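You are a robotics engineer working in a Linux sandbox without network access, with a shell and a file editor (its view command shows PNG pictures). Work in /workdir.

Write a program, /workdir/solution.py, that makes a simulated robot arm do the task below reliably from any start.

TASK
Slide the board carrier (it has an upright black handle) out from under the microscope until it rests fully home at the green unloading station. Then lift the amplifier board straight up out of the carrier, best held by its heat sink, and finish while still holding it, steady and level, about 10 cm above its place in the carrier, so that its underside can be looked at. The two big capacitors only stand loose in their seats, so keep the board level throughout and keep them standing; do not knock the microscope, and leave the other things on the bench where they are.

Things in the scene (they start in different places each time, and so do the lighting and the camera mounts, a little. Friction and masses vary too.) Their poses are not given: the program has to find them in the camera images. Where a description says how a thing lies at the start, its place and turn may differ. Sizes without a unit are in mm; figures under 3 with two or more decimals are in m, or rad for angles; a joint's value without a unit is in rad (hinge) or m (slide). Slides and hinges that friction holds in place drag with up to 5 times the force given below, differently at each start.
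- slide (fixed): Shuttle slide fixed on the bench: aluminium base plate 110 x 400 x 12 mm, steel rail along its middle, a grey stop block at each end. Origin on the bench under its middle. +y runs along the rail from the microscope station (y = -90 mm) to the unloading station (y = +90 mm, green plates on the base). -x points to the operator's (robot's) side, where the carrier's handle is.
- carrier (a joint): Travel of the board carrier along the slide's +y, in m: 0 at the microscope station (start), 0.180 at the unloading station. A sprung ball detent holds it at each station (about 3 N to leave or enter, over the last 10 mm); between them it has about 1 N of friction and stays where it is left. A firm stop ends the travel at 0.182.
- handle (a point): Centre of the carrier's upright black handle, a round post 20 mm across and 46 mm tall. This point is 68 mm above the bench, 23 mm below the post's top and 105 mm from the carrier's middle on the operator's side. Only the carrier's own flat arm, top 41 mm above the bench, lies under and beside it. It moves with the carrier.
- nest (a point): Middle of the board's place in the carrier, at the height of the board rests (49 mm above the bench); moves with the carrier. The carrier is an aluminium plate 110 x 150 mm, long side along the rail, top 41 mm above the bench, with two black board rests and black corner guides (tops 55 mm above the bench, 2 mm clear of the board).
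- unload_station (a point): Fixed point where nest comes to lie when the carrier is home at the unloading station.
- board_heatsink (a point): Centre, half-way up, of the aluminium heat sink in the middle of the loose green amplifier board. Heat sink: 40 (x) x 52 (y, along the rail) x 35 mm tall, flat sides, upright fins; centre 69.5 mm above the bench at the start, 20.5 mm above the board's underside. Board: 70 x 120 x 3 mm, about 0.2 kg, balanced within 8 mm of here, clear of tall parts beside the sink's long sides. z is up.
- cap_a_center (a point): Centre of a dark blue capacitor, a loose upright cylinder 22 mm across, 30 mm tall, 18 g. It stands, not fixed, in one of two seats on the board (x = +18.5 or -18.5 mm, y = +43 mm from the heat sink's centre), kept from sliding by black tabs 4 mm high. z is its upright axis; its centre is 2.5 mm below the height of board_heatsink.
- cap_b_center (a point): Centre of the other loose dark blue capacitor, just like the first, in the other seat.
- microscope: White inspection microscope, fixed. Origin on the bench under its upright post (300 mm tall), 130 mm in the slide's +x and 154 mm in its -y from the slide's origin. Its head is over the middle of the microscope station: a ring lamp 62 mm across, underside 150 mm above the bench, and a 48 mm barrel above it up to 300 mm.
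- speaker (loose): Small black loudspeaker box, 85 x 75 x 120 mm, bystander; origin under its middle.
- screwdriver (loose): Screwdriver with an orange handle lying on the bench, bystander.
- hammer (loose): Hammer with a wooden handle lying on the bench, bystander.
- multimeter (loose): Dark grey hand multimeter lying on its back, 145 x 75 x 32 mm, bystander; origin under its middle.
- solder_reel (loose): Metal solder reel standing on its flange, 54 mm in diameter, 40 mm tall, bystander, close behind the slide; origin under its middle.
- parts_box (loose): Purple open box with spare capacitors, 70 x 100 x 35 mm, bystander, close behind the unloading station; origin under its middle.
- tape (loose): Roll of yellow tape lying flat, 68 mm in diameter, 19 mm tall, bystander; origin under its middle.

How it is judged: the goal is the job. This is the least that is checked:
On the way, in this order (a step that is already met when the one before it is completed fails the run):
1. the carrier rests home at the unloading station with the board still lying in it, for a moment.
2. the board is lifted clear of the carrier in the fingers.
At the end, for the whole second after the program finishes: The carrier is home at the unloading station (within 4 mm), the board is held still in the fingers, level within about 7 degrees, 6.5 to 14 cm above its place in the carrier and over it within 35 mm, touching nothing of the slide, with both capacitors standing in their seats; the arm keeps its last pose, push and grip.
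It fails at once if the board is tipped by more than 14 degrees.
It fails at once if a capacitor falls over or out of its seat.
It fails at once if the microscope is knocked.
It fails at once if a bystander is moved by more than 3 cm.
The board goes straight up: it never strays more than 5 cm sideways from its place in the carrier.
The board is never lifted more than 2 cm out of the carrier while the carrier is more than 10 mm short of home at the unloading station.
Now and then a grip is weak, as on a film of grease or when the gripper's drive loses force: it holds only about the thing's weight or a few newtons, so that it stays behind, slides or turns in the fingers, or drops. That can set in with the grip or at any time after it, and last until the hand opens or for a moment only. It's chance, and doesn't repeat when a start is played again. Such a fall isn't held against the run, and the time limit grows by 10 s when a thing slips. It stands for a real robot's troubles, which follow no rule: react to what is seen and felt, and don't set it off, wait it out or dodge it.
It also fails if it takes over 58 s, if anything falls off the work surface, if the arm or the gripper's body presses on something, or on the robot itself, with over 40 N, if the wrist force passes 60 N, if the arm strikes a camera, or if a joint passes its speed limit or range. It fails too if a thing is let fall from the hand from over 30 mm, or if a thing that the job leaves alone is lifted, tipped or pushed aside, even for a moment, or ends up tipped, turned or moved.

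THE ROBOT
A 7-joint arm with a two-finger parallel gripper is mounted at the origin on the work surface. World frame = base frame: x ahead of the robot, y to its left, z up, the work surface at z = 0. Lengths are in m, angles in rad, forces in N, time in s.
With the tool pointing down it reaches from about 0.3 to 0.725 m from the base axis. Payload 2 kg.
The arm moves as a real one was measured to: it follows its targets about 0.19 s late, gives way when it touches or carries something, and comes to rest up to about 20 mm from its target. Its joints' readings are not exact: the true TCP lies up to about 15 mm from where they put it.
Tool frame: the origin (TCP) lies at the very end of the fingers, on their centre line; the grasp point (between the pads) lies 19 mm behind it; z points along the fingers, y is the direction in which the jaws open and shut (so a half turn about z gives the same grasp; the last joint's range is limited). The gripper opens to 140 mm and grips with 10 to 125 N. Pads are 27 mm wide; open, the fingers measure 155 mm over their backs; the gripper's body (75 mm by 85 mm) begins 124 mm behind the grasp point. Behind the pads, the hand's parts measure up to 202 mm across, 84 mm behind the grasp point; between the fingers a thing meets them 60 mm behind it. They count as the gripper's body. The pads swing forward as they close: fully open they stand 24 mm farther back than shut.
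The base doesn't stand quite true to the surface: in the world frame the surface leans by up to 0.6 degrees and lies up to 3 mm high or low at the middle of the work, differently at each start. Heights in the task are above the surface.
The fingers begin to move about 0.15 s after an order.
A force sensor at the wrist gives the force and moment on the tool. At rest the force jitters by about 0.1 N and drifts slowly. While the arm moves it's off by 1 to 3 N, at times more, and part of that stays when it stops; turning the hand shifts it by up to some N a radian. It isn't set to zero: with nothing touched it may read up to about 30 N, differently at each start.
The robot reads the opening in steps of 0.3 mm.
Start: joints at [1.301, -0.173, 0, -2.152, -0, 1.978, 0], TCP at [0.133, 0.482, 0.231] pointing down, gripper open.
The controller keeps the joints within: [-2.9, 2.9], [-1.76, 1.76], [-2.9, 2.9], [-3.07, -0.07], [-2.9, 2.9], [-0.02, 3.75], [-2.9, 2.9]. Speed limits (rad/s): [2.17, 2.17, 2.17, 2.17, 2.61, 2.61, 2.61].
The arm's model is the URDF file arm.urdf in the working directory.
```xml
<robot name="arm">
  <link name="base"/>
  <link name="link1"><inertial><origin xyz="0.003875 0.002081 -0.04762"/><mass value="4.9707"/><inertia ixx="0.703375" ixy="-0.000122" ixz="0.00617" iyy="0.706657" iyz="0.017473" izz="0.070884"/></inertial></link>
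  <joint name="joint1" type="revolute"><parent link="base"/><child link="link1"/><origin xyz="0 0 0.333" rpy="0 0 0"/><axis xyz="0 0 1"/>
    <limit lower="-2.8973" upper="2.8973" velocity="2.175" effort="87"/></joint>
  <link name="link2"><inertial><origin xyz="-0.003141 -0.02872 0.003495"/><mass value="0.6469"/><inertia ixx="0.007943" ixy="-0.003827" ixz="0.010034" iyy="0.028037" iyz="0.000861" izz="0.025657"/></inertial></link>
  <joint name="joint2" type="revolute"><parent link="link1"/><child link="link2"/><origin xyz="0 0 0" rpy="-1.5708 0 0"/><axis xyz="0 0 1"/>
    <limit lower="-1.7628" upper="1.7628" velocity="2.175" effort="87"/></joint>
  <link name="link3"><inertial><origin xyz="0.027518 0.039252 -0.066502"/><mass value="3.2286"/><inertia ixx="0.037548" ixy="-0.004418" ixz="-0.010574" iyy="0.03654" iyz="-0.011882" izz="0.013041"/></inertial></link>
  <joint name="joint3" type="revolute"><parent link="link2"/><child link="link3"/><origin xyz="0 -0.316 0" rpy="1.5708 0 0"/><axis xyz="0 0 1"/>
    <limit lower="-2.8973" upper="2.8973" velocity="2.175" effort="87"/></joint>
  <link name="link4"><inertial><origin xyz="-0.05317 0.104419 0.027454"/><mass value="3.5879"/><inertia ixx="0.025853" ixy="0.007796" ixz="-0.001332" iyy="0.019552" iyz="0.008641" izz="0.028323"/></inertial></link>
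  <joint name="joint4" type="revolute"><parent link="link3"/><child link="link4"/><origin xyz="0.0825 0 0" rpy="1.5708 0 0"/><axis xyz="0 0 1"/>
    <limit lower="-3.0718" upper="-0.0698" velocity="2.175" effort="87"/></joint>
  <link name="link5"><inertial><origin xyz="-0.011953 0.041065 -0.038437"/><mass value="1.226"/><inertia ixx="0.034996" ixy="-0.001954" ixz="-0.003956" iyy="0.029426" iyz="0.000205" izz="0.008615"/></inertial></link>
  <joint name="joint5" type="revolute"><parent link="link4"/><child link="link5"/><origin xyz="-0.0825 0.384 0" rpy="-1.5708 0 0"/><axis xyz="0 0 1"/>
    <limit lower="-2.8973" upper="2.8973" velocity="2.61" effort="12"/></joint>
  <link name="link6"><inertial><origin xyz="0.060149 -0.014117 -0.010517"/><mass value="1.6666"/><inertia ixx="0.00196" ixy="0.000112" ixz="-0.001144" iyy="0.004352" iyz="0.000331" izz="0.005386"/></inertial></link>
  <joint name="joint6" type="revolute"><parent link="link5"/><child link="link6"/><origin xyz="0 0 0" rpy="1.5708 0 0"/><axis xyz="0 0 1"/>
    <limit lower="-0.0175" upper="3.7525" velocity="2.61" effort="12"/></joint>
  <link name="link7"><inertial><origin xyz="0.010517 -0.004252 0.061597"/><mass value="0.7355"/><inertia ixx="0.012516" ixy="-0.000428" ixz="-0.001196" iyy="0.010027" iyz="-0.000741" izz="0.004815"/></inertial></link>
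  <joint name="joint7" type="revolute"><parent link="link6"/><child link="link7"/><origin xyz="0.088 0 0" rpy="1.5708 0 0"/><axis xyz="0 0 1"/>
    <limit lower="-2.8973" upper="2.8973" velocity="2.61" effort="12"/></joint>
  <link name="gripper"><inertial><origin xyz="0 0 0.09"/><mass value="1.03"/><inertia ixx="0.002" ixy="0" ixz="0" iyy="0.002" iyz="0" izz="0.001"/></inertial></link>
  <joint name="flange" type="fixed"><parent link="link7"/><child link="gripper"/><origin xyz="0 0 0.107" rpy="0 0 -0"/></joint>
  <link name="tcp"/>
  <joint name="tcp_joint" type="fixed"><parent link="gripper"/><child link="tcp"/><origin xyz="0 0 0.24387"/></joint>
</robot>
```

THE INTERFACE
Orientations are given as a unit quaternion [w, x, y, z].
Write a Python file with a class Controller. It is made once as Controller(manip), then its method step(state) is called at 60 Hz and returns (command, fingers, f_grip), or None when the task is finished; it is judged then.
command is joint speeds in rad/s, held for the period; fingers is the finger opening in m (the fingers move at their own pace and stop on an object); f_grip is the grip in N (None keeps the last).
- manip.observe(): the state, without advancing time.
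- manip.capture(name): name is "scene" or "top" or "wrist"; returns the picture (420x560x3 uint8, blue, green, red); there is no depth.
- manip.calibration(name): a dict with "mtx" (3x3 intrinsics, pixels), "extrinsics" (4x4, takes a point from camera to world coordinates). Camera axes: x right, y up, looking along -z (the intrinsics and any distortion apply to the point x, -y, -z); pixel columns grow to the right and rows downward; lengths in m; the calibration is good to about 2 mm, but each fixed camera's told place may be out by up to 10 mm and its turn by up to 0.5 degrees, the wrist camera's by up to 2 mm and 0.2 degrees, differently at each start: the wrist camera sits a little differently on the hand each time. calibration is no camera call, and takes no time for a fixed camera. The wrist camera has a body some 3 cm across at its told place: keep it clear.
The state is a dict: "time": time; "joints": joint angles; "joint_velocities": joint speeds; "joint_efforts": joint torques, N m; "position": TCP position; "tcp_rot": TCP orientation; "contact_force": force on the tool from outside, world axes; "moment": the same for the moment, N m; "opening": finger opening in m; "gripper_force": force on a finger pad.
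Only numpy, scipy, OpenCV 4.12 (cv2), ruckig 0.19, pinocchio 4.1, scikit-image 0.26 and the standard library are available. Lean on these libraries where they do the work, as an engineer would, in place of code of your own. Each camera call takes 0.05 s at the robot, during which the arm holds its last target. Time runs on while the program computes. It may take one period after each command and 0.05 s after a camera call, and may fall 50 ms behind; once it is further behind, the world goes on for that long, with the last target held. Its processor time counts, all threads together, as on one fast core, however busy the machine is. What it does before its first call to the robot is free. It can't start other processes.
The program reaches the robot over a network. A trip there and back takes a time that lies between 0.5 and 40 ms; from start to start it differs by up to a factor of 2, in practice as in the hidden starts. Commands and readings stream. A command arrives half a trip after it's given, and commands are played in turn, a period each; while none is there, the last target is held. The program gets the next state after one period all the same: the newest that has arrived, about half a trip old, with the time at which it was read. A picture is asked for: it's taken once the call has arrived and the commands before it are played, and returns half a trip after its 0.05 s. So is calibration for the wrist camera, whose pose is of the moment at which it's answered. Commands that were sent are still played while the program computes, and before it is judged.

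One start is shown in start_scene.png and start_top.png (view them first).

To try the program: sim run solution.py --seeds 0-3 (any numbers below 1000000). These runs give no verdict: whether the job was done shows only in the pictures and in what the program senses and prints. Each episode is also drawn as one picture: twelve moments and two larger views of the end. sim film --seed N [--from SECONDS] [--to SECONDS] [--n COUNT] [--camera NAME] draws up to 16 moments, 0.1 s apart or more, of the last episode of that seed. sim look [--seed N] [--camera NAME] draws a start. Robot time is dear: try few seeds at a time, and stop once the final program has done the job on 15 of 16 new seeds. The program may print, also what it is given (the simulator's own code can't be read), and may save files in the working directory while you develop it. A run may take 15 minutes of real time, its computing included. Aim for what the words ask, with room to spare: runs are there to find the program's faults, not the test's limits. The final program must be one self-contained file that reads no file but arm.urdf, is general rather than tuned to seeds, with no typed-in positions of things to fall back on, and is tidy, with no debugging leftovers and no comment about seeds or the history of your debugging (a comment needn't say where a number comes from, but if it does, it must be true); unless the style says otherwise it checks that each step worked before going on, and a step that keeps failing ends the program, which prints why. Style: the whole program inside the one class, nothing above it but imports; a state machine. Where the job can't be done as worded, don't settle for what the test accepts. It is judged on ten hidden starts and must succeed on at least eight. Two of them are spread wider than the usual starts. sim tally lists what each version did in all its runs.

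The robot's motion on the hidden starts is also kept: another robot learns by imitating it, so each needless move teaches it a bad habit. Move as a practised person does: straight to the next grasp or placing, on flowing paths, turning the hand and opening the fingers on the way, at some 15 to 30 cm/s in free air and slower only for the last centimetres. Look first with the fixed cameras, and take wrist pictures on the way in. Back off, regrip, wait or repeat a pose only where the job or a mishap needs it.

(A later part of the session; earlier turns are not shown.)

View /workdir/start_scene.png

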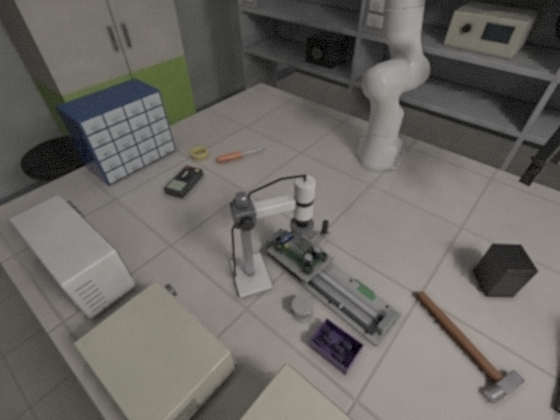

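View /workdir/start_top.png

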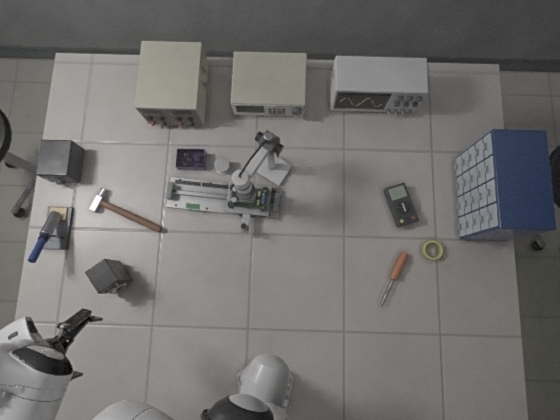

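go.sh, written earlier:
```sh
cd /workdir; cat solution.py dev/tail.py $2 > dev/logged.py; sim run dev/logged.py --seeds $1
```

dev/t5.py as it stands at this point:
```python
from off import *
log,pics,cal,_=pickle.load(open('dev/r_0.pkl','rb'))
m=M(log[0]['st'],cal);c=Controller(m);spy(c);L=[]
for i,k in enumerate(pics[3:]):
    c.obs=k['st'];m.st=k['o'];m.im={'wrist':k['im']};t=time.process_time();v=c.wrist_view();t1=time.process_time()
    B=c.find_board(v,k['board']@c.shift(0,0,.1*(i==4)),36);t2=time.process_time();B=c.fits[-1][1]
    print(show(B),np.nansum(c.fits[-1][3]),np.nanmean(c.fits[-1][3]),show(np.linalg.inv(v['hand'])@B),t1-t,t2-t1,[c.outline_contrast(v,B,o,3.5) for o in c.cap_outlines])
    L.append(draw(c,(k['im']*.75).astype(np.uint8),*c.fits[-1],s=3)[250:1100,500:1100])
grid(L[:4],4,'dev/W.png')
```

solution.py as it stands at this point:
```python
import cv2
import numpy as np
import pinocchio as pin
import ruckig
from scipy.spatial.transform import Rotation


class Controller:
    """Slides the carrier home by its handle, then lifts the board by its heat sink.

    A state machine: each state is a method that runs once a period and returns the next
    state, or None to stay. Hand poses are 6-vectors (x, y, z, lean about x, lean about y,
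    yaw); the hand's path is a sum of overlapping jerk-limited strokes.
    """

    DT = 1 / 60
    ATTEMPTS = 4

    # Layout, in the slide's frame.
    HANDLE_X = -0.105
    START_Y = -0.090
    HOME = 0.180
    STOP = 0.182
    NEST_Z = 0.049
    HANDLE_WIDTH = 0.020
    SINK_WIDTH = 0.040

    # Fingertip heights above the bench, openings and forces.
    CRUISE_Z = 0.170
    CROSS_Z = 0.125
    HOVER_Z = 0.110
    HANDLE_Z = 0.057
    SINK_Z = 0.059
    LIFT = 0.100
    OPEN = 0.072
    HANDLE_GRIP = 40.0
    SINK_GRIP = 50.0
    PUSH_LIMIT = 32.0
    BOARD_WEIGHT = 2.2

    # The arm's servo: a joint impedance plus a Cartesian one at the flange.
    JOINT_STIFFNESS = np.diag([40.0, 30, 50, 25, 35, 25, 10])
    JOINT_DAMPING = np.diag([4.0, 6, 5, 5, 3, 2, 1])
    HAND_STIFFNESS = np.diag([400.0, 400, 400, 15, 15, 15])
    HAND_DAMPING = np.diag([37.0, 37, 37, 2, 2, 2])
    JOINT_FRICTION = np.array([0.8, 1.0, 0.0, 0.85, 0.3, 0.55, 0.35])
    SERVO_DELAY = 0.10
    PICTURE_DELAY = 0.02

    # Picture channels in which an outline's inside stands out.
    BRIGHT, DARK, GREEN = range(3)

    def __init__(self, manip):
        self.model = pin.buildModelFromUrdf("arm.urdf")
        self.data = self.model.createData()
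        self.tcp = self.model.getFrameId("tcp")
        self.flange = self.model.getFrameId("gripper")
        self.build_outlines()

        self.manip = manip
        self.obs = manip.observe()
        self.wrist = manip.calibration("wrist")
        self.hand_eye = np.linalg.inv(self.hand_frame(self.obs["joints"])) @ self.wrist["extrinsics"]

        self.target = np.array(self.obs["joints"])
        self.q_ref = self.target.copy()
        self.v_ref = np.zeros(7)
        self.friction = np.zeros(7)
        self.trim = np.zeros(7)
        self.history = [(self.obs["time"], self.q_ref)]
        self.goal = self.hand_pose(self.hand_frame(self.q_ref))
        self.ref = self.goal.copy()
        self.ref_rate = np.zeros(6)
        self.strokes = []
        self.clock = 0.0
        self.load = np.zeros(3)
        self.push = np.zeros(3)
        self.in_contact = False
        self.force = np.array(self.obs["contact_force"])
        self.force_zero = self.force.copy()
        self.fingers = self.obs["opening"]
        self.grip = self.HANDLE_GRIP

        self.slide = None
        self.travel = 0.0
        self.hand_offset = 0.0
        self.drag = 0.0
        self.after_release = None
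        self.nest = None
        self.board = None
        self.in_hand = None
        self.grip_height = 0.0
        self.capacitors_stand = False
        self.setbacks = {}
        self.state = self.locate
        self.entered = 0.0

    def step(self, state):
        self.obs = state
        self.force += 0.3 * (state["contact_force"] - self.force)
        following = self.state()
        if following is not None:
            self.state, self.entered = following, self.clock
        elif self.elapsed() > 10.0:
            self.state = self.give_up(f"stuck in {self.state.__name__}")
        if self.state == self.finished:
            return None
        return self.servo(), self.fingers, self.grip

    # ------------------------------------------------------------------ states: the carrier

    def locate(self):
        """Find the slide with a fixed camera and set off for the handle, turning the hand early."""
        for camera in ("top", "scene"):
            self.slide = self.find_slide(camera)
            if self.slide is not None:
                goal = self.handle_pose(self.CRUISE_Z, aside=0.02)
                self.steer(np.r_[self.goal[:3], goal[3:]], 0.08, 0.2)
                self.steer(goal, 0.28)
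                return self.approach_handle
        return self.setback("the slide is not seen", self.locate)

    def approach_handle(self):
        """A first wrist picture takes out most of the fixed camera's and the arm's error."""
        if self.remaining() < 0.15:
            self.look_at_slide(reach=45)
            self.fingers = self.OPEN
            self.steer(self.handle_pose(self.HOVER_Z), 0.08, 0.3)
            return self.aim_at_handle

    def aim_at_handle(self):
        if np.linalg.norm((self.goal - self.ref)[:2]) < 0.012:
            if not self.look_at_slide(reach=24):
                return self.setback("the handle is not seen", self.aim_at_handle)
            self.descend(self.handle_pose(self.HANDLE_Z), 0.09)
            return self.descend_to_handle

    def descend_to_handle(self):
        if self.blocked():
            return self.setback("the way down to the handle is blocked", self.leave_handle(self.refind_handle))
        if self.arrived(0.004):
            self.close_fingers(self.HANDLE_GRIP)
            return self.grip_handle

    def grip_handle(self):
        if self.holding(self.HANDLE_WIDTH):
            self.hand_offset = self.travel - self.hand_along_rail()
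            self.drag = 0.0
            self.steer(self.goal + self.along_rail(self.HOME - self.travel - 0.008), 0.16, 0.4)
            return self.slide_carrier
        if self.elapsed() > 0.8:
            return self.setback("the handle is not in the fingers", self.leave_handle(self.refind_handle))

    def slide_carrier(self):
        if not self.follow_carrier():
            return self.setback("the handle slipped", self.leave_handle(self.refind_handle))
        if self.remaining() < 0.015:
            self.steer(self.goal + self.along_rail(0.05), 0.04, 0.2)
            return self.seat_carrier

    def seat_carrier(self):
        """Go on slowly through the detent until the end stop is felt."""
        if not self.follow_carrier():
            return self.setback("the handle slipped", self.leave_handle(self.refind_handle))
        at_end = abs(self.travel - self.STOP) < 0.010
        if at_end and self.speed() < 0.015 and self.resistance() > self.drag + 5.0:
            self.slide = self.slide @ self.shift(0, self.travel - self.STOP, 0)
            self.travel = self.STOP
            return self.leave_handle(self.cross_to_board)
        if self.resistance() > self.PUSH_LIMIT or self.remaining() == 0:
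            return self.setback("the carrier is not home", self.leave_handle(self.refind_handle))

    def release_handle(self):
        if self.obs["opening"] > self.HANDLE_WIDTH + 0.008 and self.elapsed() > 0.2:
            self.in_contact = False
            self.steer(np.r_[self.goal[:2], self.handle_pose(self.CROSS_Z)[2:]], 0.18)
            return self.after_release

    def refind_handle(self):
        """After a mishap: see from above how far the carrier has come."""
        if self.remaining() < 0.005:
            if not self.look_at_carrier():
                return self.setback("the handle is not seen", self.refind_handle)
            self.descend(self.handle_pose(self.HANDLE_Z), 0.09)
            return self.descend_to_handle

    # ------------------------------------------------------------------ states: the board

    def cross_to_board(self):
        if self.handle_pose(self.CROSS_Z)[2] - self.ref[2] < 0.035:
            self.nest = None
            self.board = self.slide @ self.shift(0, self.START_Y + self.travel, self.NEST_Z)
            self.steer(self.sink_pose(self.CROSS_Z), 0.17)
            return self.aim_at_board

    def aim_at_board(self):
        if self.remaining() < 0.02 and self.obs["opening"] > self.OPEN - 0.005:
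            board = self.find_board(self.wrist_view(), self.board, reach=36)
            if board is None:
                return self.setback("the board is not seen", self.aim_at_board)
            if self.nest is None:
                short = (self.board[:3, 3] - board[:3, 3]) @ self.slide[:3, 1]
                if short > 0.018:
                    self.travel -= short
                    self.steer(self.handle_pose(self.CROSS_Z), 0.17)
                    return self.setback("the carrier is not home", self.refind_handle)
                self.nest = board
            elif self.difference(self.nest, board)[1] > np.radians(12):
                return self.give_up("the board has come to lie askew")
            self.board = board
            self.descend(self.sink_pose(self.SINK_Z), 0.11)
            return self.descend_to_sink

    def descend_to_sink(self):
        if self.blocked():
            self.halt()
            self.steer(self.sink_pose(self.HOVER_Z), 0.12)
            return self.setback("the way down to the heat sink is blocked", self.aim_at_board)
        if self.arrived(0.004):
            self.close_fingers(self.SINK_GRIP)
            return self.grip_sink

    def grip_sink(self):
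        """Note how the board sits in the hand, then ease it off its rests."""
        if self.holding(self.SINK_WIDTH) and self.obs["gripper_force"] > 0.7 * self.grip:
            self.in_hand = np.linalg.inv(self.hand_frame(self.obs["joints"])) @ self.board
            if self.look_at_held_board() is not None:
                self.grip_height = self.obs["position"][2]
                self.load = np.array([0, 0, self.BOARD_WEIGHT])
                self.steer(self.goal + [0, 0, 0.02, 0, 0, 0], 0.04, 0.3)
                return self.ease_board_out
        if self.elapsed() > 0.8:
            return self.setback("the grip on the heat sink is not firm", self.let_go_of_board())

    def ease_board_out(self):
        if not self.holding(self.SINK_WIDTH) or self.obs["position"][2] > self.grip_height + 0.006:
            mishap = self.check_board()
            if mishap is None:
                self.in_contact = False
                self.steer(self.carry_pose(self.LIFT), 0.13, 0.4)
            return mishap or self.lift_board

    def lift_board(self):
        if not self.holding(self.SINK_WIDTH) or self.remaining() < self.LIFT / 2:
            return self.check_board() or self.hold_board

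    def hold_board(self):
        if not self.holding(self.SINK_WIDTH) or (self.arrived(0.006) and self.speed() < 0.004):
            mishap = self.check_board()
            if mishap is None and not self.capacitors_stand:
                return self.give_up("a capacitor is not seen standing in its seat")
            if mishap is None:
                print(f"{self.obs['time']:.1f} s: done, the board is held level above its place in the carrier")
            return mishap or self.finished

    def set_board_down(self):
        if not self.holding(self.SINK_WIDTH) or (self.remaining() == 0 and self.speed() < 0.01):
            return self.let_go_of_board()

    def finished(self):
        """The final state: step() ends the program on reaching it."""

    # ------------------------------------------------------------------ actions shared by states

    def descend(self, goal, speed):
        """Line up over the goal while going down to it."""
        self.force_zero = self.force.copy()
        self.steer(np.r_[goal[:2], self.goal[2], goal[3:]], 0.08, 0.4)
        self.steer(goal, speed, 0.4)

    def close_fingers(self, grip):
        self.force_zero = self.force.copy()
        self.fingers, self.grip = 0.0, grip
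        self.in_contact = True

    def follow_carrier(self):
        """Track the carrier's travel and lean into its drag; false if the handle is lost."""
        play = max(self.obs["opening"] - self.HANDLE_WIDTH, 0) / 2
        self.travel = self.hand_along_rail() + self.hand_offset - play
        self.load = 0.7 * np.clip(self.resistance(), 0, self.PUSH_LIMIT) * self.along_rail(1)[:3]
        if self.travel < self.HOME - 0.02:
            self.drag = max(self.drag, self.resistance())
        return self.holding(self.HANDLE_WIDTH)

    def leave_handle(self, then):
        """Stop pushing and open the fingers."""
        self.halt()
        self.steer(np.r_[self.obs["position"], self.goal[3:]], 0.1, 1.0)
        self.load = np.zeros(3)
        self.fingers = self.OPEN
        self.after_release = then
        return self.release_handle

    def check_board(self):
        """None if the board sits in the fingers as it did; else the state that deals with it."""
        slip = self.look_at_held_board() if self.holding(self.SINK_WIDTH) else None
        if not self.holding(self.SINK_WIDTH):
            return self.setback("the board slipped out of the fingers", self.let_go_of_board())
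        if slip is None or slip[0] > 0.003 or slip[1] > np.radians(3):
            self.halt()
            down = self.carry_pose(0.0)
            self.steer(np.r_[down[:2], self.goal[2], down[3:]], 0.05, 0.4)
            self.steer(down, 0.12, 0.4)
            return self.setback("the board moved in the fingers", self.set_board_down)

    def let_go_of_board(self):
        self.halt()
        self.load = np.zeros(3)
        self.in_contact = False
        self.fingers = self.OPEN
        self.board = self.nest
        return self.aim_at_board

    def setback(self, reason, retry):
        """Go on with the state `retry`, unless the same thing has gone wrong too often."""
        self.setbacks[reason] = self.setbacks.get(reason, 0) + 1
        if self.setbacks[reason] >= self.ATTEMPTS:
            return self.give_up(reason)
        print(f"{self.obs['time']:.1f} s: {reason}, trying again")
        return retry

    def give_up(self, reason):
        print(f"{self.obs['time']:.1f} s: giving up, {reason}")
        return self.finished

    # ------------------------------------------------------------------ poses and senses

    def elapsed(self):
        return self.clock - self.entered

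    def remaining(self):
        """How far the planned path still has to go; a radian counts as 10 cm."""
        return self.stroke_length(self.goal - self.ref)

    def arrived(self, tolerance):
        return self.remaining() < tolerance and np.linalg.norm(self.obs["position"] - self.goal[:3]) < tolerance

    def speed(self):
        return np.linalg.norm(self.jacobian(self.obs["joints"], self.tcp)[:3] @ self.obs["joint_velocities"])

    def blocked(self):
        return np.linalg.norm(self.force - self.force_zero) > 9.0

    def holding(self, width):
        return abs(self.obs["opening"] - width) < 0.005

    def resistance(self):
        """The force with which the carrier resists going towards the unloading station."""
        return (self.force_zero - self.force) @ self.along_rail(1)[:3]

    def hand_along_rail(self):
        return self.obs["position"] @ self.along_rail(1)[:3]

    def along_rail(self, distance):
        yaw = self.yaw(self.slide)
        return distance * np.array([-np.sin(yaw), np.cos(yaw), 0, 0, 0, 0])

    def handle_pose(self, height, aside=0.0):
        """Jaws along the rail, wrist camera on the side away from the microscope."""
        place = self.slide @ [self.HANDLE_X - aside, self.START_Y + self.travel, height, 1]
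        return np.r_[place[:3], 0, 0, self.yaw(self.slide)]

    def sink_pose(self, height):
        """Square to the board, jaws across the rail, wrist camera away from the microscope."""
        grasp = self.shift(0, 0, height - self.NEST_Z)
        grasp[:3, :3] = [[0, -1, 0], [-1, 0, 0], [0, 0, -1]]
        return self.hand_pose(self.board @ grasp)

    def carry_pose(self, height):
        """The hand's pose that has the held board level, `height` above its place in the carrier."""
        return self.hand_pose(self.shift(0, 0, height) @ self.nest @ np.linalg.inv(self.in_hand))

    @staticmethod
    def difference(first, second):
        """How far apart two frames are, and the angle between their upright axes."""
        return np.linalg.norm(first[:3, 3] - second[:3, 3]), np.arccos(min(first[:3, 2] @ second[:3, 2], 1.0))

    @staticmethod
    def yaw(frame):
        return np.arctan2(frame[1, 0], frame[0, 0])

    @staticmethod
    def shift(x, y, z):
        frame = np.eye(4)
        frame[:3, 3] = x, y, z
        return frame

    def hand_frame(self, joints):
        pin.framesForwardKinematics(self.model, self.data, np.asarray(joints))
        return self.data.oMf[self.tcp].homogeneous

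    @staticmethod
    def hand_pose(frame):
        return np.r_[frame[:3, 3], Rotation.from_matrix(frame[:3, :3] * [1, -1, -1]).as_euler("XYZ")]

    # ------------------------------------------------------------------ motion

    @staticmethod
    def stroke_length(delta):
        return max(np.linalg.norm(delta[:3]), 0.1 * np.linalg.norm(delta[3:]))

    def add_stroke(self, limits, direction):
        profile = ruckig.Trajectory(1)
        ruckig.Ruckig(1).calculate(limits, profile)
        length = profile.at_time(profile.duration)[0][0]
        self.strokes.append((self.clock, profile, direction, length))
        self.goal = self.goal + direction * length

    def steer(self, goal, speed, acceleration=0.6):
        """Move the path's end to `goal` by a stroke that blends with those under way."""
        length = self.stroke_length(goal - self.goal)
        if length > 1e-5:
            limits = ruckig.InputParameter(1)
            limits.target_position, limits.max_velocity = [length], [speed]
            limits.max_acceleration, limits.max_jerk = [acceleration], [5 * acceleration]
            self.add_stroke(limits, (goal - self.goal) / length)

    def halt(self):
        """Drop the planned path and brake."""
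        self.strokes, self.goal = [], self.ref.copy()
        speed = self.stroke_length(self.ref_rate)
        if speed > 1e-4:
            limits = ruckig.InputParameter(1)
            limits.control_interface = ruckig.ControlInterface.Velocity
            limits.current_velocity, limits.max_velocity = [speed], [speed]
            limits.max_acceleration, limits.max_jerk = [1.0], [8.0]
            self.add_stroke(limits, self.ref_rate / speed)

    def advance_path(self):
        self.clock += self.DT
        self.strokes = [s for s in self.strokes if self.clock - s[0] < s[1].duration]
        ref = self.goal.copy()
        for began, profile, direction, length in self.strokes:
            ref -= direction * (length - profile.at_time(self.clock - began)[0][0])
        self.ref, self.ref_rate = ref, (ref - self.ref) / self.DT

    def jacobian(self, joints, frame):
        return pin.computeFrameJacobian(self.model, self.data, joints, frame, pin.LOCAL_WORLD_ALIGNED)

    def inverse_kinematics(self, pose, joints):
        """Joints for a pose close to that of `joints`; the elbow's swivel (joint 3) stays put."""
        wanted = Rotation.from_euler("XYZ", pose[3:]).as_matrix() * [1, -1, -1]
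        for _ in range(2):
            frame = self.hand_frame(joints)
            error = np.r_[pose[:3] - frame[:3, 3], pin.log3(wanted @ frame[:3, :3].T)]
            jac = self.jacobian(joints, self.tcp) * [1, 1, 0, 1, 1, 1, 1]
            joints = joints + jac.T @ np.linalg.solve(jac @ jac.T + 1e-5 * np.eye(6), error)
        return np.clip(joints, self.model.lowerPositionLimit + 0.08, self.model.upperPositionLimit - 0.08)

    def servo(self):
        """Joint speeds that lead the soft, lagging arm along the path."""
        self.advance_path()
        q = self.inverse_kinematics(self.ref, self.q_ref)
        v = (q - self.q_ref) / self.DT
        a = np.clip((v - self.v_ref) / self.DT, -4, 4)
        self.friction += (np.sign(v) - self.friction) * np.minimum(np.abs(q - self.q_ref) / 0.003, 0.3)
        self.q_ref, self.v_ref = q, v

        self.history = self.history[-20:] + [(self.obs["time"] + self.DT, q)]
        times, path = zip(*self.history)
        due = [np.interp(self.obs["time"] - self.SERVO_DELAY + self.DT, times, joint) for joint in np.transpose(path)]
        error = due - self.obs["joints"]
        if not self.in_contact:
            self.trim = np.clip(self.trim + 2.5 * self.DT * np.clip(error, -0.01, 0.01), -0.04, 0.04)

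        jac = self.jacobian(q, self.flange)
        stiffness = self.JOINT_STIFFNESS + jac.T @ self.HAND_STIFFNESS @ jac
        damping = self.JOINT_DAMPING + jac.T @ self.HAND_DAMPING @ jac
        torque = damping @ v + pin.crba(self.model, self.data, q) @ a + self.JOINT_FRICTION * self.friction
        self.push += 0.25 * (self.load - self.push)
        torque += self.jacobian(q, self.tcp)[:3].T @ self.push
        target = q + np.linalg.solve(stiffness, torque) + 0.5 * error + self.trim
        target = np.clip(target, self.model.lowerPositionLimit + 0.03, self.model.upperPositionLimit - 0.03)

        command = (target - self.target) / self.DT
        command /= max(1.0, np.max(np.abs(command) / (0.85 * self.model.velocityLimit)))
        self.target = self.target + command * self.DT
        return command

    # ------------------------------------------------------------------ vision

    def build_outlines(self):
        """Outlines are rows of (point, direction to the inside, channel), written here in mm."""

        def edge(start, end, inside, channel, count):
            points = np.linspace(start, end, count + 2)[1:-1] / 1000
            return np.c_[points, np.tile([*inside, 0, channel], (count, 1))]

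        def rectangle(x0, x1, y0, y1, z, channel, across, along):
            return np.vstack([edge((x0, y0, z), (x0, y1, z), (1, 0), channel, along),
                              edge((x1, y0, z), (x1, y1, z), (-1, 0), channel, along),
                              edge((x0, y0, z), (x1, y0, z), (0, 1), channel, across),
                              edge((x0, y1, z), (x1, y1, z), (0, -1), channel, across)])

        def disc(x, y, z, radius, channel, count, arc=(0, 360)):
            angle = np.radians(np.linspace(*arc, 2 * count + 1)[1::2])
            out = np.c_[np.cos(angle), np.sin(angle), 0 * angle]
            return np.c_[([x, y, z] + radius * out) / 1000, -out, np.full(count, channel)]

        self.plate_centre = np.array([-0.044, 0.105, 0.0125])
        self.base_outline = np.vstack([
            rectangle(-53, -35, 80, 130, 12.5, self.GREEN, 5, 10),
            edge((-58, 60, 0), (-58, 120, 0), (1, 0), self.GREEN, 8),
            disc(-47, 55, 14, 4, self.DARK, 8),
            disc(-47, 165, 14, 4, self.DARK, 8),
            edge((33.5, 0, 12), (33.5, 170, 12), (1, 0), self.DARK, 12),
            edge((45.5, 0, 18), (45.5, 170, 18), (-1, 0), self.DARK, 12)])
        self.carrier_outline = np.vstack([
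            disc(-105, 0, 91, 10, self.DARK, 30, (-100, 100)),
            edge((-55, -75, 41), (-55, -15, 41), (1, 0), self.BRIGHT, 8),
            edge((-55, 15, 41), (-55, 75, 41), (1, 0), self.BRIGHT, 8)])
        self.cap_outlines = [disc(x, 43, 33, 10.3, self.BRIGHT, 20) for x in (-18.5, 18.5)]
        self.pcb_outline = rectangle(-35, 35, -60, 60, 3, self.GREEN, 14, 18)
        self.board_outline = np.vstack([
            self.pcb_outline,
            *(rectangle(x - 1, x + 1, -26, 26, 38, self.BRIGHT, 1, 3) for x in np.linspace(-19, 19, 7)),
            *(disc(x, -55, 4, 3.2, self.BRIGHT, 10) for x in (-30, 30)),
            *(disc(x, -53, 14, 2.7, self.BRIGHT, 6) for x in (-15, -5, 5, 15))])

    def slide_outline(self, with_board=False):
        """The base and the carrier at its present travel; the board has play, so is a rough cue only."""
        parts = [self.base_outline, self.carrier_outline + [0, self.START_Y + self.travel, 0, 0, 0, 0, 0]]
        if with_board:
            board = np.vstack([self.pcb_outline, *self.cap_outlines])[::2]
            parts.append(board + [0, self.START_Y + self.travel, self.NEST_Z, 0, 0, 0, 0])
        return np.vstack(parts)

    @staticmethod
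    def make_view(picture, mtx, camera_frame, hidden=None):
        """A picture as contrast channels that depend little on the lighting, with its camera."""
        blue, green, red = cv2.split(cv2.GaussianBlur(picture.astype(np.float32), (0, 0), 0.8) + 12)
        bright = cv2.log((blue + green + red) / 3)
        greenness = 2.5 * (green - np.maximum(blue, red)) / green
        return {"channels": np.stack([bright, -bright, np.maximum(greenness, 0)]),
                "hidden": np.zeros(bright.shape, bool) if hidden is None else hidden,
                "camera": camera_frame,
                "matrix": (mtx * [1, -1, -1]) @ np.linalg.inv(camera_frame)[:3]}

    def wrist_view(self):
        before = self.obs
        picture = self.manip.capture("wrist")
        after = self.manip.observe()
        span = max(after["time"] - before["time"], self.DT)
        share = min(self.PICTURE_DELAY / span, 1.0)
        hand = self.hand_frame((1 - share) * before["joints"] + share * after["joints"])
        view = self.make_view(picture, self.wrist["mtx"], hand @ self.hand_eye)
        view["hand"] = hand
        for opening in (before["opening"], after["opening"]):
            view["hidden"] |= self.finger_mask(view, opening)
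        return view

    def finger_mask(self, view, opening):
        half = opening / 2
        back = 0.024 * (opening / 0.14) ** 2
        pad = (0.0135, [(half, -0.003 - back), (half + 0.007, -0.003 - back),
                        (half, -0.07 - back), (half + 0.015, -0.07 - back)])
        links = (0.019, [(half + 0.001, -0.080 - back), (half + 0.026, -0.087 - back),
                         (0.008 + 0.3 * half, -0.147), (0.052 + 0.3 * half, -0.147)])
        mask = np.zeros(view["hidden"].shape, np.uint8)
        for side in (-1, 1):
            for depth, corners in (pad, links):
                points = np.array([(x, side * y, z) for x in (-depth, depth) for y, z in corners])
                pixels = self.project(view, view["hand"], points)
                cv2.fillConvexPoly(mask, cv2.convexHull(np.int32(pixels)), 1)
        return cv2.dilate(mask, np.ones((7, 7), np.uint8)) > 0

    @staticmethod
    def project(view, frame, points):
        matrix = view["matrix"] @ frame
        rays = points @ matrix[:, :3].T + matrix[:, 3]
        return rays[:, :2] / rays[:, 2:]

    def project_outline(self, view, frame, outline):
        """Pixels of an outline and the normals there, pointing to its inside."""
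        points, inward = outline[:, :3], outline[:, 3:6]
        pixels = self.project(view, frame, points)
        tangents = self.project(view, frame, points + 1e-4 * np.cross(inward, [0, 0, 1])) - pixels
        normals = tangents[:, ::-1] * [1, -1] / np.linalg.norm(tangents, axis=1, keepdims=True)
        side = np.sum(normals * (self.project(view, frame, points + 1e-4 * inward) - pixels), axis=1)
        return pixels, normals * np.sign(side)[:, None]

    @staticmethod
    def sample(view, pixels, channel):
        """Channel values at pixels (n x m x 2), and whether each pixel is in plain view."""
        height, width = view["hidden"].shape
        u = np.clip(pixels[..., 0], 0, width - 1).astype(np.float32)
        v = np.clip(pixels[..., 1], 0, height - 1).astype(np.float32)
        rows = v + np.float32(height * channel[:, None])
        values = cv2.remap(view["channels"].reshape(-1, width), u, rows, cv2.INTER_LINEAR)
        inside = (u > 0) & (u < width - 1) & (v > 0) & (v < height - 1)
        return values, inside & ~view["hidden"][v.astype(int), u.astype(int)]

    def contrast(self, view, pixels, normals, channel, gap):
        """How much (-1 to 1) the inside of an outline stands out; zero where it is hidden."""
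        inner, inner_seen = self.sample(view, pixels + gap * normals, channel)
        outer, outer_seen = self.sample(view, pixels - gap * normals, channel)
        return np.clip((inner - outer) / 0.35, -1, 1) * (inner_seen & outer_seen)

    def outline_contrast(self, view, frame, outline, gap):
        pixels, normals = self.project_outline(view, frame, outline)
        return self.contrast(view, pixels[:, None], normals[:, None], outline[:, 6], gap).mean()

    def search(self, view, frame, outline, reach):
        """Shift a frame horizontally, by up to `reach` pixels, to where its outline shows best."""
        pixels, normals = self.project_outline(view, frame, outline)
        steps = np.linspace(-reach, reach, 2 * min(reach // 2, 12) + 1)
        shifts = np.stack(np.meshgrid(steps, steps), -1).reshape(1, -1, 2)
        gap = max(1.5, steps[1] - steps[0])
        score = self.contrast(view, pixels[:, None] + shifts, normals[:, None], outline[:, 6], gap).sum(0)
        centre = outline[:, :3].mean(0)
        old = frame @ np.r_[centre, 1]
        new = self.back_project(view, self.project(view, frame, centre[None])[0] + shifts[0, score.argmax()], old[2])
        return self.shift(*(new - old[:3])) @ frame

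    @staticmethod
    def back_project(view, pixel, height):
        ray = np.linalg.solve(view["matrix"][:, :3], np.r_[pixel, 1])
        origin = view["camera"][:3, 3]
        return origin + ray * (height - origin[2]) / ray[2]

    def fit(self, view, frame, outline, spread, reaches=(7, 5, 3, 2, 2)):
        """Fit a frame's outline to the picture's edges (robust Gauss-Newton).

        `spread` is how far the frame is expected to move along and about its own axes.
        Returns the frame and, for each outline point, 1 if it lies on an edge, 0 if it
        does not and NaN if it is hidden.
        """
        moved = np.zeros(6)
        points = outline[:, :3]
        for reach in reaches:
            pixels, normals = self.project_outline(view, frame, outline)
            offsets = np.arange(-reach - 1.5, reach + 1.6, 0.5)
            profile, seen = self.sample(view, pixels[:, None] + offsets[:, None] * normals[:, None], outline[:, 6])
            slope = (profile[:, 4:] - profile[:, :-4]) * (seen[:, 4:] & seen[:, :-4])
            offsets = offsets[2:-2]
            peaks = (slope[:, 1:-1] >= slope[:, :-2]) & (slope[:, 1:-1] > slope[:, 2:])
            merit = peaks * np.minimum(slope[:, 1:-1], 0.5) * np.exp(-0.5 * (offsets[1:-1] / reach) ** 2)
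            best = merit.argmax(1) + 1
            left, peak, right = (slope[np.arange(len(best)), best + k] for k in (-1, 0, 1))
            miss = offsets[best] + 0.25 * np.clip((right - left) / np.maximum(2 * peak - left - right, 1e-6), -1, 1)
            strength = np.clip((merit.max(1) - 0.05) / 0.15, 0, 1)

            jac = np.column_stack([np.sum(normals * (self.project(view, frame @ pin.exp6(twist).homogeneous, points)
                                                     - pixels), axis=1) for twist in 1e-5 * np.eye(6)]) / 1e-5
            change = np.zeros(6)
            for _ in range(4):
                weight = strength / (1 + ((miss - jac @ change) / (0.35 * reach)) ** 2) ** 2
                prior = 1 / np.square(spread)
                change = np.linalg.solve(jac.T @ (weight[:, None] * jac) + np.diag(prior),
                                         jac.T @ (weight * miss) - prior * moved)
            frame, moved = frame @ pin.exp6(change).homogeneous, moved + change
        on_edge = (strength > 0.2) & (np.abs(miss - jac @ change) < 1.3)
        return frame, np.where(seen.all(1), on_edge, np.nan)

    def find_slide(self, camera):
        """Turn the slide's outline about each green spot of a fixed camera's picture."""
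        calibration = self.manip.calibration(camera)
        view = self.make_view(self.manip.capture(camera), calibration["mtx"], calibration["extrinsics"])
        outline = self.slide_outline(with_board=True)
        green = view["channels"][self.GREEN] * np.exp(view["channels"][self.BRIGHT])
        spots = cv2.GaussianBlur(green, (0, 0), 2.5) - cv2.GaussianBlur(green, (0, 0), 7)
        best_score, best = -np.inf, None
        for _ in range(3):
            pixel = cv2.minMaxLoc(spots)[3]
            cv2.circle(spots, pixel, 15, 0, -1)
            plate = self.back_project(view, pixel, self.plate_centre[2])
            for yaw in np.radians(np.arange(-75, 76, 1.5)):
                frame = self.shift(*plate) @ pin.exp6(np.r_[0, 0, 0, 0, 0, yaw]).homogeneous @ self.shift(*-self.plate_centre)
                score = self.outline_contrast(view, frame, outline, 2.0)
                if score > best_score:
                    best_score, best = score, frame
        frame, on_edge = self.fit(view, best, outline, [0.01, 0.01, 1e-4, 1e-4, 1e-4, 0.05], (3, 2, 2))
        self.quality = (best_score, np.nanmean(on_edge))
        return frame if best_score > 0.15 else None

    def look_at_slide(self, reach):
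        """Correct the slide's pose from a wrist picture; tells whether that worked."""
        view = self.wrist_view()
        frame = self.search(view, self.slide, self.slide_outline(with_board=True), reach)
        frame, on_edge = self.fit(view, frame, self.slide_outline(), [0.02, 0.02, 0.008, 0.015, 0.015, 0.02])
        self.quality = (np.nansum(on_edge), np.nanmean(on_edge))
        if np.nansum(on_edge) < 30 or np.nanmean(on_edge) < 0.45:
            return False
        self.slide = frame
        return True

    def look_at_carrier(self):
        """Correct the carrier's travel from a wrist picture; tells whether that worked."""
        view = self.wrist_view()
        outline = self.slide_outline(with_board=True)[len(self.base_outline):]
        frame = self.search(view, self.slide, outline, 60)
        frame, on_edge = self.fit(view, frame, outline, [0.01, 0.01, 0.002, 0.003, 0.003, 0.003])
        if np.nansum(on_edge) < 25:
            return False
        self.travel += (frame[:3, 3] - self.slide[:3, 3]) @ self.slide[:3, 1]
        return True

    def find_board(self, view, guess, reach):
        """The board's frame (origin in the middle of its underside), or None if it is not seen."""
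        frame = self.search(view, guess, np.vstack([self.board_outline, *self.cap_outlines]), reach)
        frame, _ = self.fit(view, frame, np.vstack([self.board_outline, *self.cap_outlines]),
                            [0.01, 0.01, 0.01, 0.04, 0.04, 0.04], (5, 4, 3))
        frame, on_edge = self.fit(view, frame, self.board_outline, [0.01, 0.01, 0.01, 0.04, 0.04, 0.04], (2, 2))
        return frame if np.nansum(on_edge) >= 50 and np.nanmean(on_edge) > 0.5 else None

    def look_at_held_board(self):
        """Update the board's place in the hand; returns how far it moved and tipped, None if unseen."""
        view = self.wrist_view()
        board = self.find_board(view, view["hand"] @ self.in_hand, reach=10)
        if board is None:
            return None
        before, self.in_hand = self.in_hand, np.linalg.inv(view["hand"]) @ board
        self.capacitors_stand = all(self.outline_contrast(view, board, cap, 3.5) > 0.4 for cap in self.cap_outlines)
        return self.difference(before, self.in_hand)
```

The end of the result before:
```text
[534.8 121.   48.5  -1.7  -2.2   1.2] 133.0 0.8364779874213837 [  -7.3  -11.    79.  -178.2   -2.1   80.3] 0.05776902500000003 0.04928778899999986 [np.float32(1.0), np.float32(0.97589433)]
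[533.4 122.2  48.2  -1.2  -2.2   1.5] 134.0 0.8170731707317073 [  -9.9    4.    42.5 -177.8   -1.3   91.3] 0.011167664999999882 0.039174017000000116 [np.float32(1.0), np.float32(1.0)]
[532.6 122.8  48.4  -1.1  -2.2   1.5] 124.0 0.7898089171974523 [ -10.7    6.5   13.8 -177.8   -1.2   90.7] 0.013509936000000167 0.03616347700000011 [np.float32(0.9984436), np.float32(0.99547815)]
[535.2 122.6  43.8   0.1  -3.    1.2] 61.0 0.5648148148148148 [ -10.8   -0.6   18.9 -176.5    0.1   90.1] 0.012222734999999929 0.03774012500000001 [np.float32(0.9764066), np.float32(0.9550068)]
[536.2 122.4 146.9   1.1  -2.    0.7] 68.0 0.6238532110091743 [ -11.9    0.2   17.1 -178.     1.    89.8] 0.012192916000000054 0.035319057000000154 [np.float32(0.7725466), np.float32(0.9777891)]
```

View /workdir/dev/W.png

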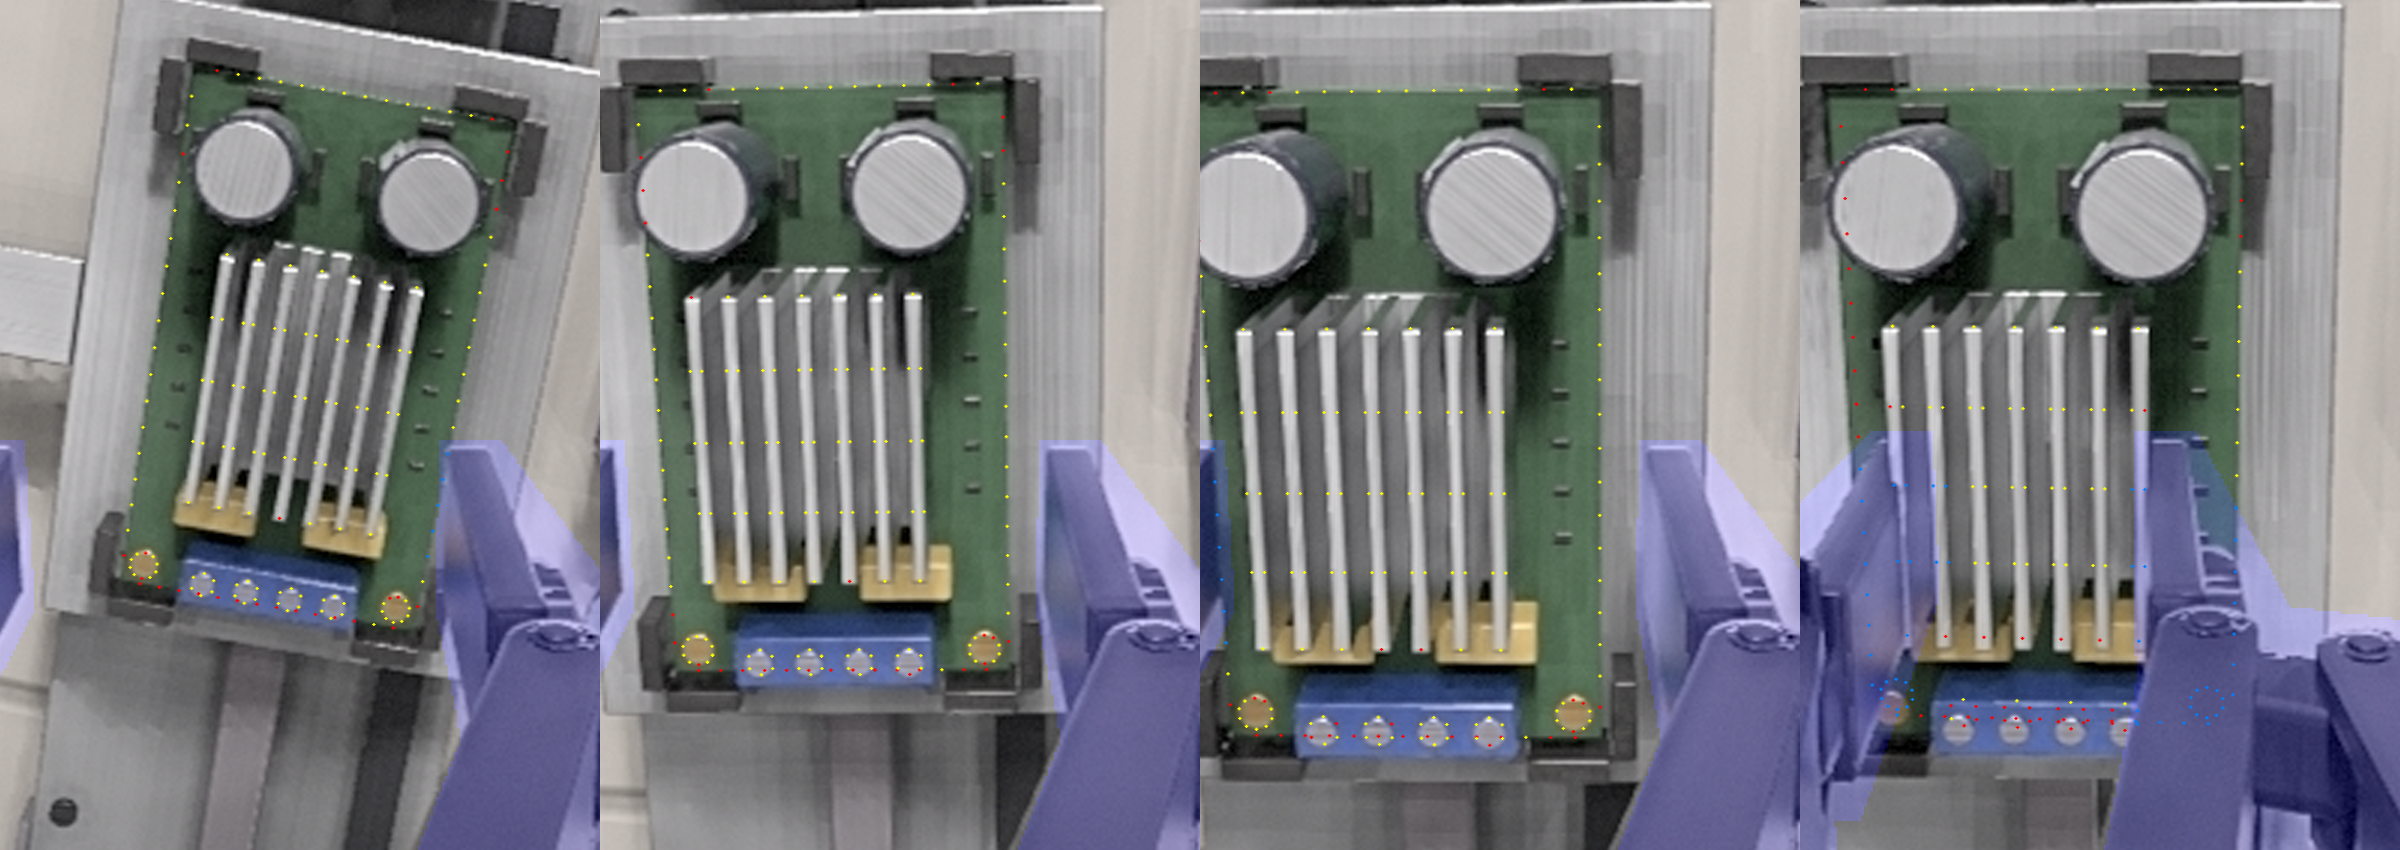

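```bash
cd /workdir; python - <<'E'
s=open('solution.py').read()
s=s.replace("BRIGHT, DARK, GREEN = range(3)","BRIGHT, DARK, GREEN, BLUE = range(4)")
s=s.replace('''        greenness = 2.5 * (green - np.maximum(blue, red)) / green
        return {"channels": np.stack([bright, -bright, np.maximum(greenness, 0)]),''','''        greenness = 2.5 * np.maximum(green - np.maximum(blue, red), 0) / (green + 20)
        blueness = 1.5 * np.maximum(blue - green, 0) / (blue + 20)
        return {"channels": np.stack([bright, -bright, greenness, blueness]),''')
a=s.index("        self.pcb_outline = rect");b=s.index("    def slide_outline")
s=s[:a]+'''        self.pcb_outline = np.vstack([
            edge((-35, -50, 3), (-35, 25, 3), (1, 0), self.GREEN, 12),
            edge((35, -50, 3), (35, 45, 3), (-1, 0), self.GREEN, 14),
            edge((-22, 60, 3), (22, 60, 3), (0, -1), self.GREEN, 12)])
        self.board_outline = np.vstack([
            self.pcb_outline,
            *(rectangle(x - 1, x + 1, -26, 26, 38, self.BRIGHT, 1, 3) for x in np.linspace(-19, 19, 7)),
            *(disc(x, -55, 4, 3.2, self.BRIGHT, 10) for x in (-30, 30)),
            *(disc(x, -53, 14, 2.7, self.BRIGHT, 6) for x in (-15, -5, 5, 15)),
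            edge((-20, -58, 13), (20, -58, 13), (0, 1), self.BLUE, 8),
            edge((-20, -48, 3), (20, -48, 3), (0, -1), self.BLUE, 8)])

'''+s[b:]
a=s.index("    def find_board");b=s.index("    def look_at_held_board")
s=s[:a]+'''    def find_board(self, view, guess, reach):
        """The board's frame (origin in the middle of its underside), or None if it is not seen.

        The capacitors have play in their seats, so they only guide the rough fit.
        """
        rough = np.vstack([self.board_outline, *self.cap_outlines])
        spread = [0.01, 0.01, 0.01, 0.04, 0.04, 0.04]
        best_share, best = 0.55, None
        for height in (0.0, -0.007, 0.007, -0.016):
            frame = self.search(view, guess @ self.shift(0, 0, height), rough, reach)
            frame, _ = self.fit(view, frame, rough, spread, (6, 4, 3))
            frame, on_edge = self.fit(view, frame, self.board_outline, spread, (2, 2))
            share = np.nanmean(on_edge) if np.nansum(on_edge) >= 50 else 0.0
            if share > best_share:
                best_share, best = share, frame
            if best_share > 0.8:
                break
        return best

'''+s[b:]
open('solution.py','w').write(s)
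E
sed -i 's/;B=c.fits\[-1\]\[1\]//' dev/t5.py; python dev/t5.py; bash dev/go.sh 0-2
```

```text
[534.8 121.   48.4  -1.7  -2.3   1.2] 131.0 0.8733333333333333 [  -7.2  -11.    79.2 -178.1   -2.2   80.2] 0.025156230999999973 0.040119489000000064 [np.float32(1.0), np.float32(0.9738554)]
[533.4 122.2  48.2  -1.2  -2.2   1.5] 131.0 0.8506493506493507 [ -10.     4.    42.5 -177.8   -1.3   91.3] 0.023927860999999995 0.043679060999999963 [np.float32(1.0), np.float32(1.0)]
[532.6 122.9  48.4  -1.1  -2.2   1.5] 120.0 0.8163265306122449 [ -10.7    6.5   13.8 -177.8   -1.2   90.7] 0.009107873999999683 0.03983849900000003 [np.float32(0.9986168), np.float32(0.99568975)]
[534.9 122.6  48.7  -1.5  -1.9   1.3] 90.0 0.8823529411764706 [ -10.8   -0.3   14.  -177.6   -1.6   90.4] 0.008455062999999985 0.11878100499999977 [np.float32(0.97279376), np.float32(0.9879502)]
[536.6 121.8 148.8  -0.3  -2.5   1.3] 58.0 0.5471698113207547 [ -11.3   -0.3   15.2 -177.6   -0.4   90.5] 0.007917072999999775 0.128720387 [np.float32(0.7367841), np.float32(0.96068823)]
seed 0: ran (12.97 s, 0.05 s of it while the program computed)
  peaks (forces smoothed over 0.04 s; joint_speed as a share of its limit): {'wrist_N': 18.13, 'joint_speed': 0.63}
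  printed:
    11.6 s: done, the board is held level above its place in the carrier
    log 1
seed 1: ran (13.76 s, 0.11 s of it while the program computed)
  peaks (forces smoothed over 0.04 s; joint_speed as a share of its limit): {'wrist_N': 14.07, 'joint_speed': 0.68}
  printed:
    12.3 s: done, the board is held level above its place in the carrier
    log 2
seed 2: ran (13.48 s, 0.07 s of it while the program computed)
  peaks (forces smoothed over 0.04 s; joint_speed as a share of its limit): {'wrist_N': 18.38, 'joint_speed': 0.65}
  printed:
    12.1 s: done, the board is held level above its place in the carrier
    log 3
seed 0 drawn, picture: /workdir/pics/film_9_0.png
seed 1 drawn, picture: /workdir/pics/film_9_1.png
seed 2 drawn, picture: /workdir/pics/film_9_2.png
3 run
```

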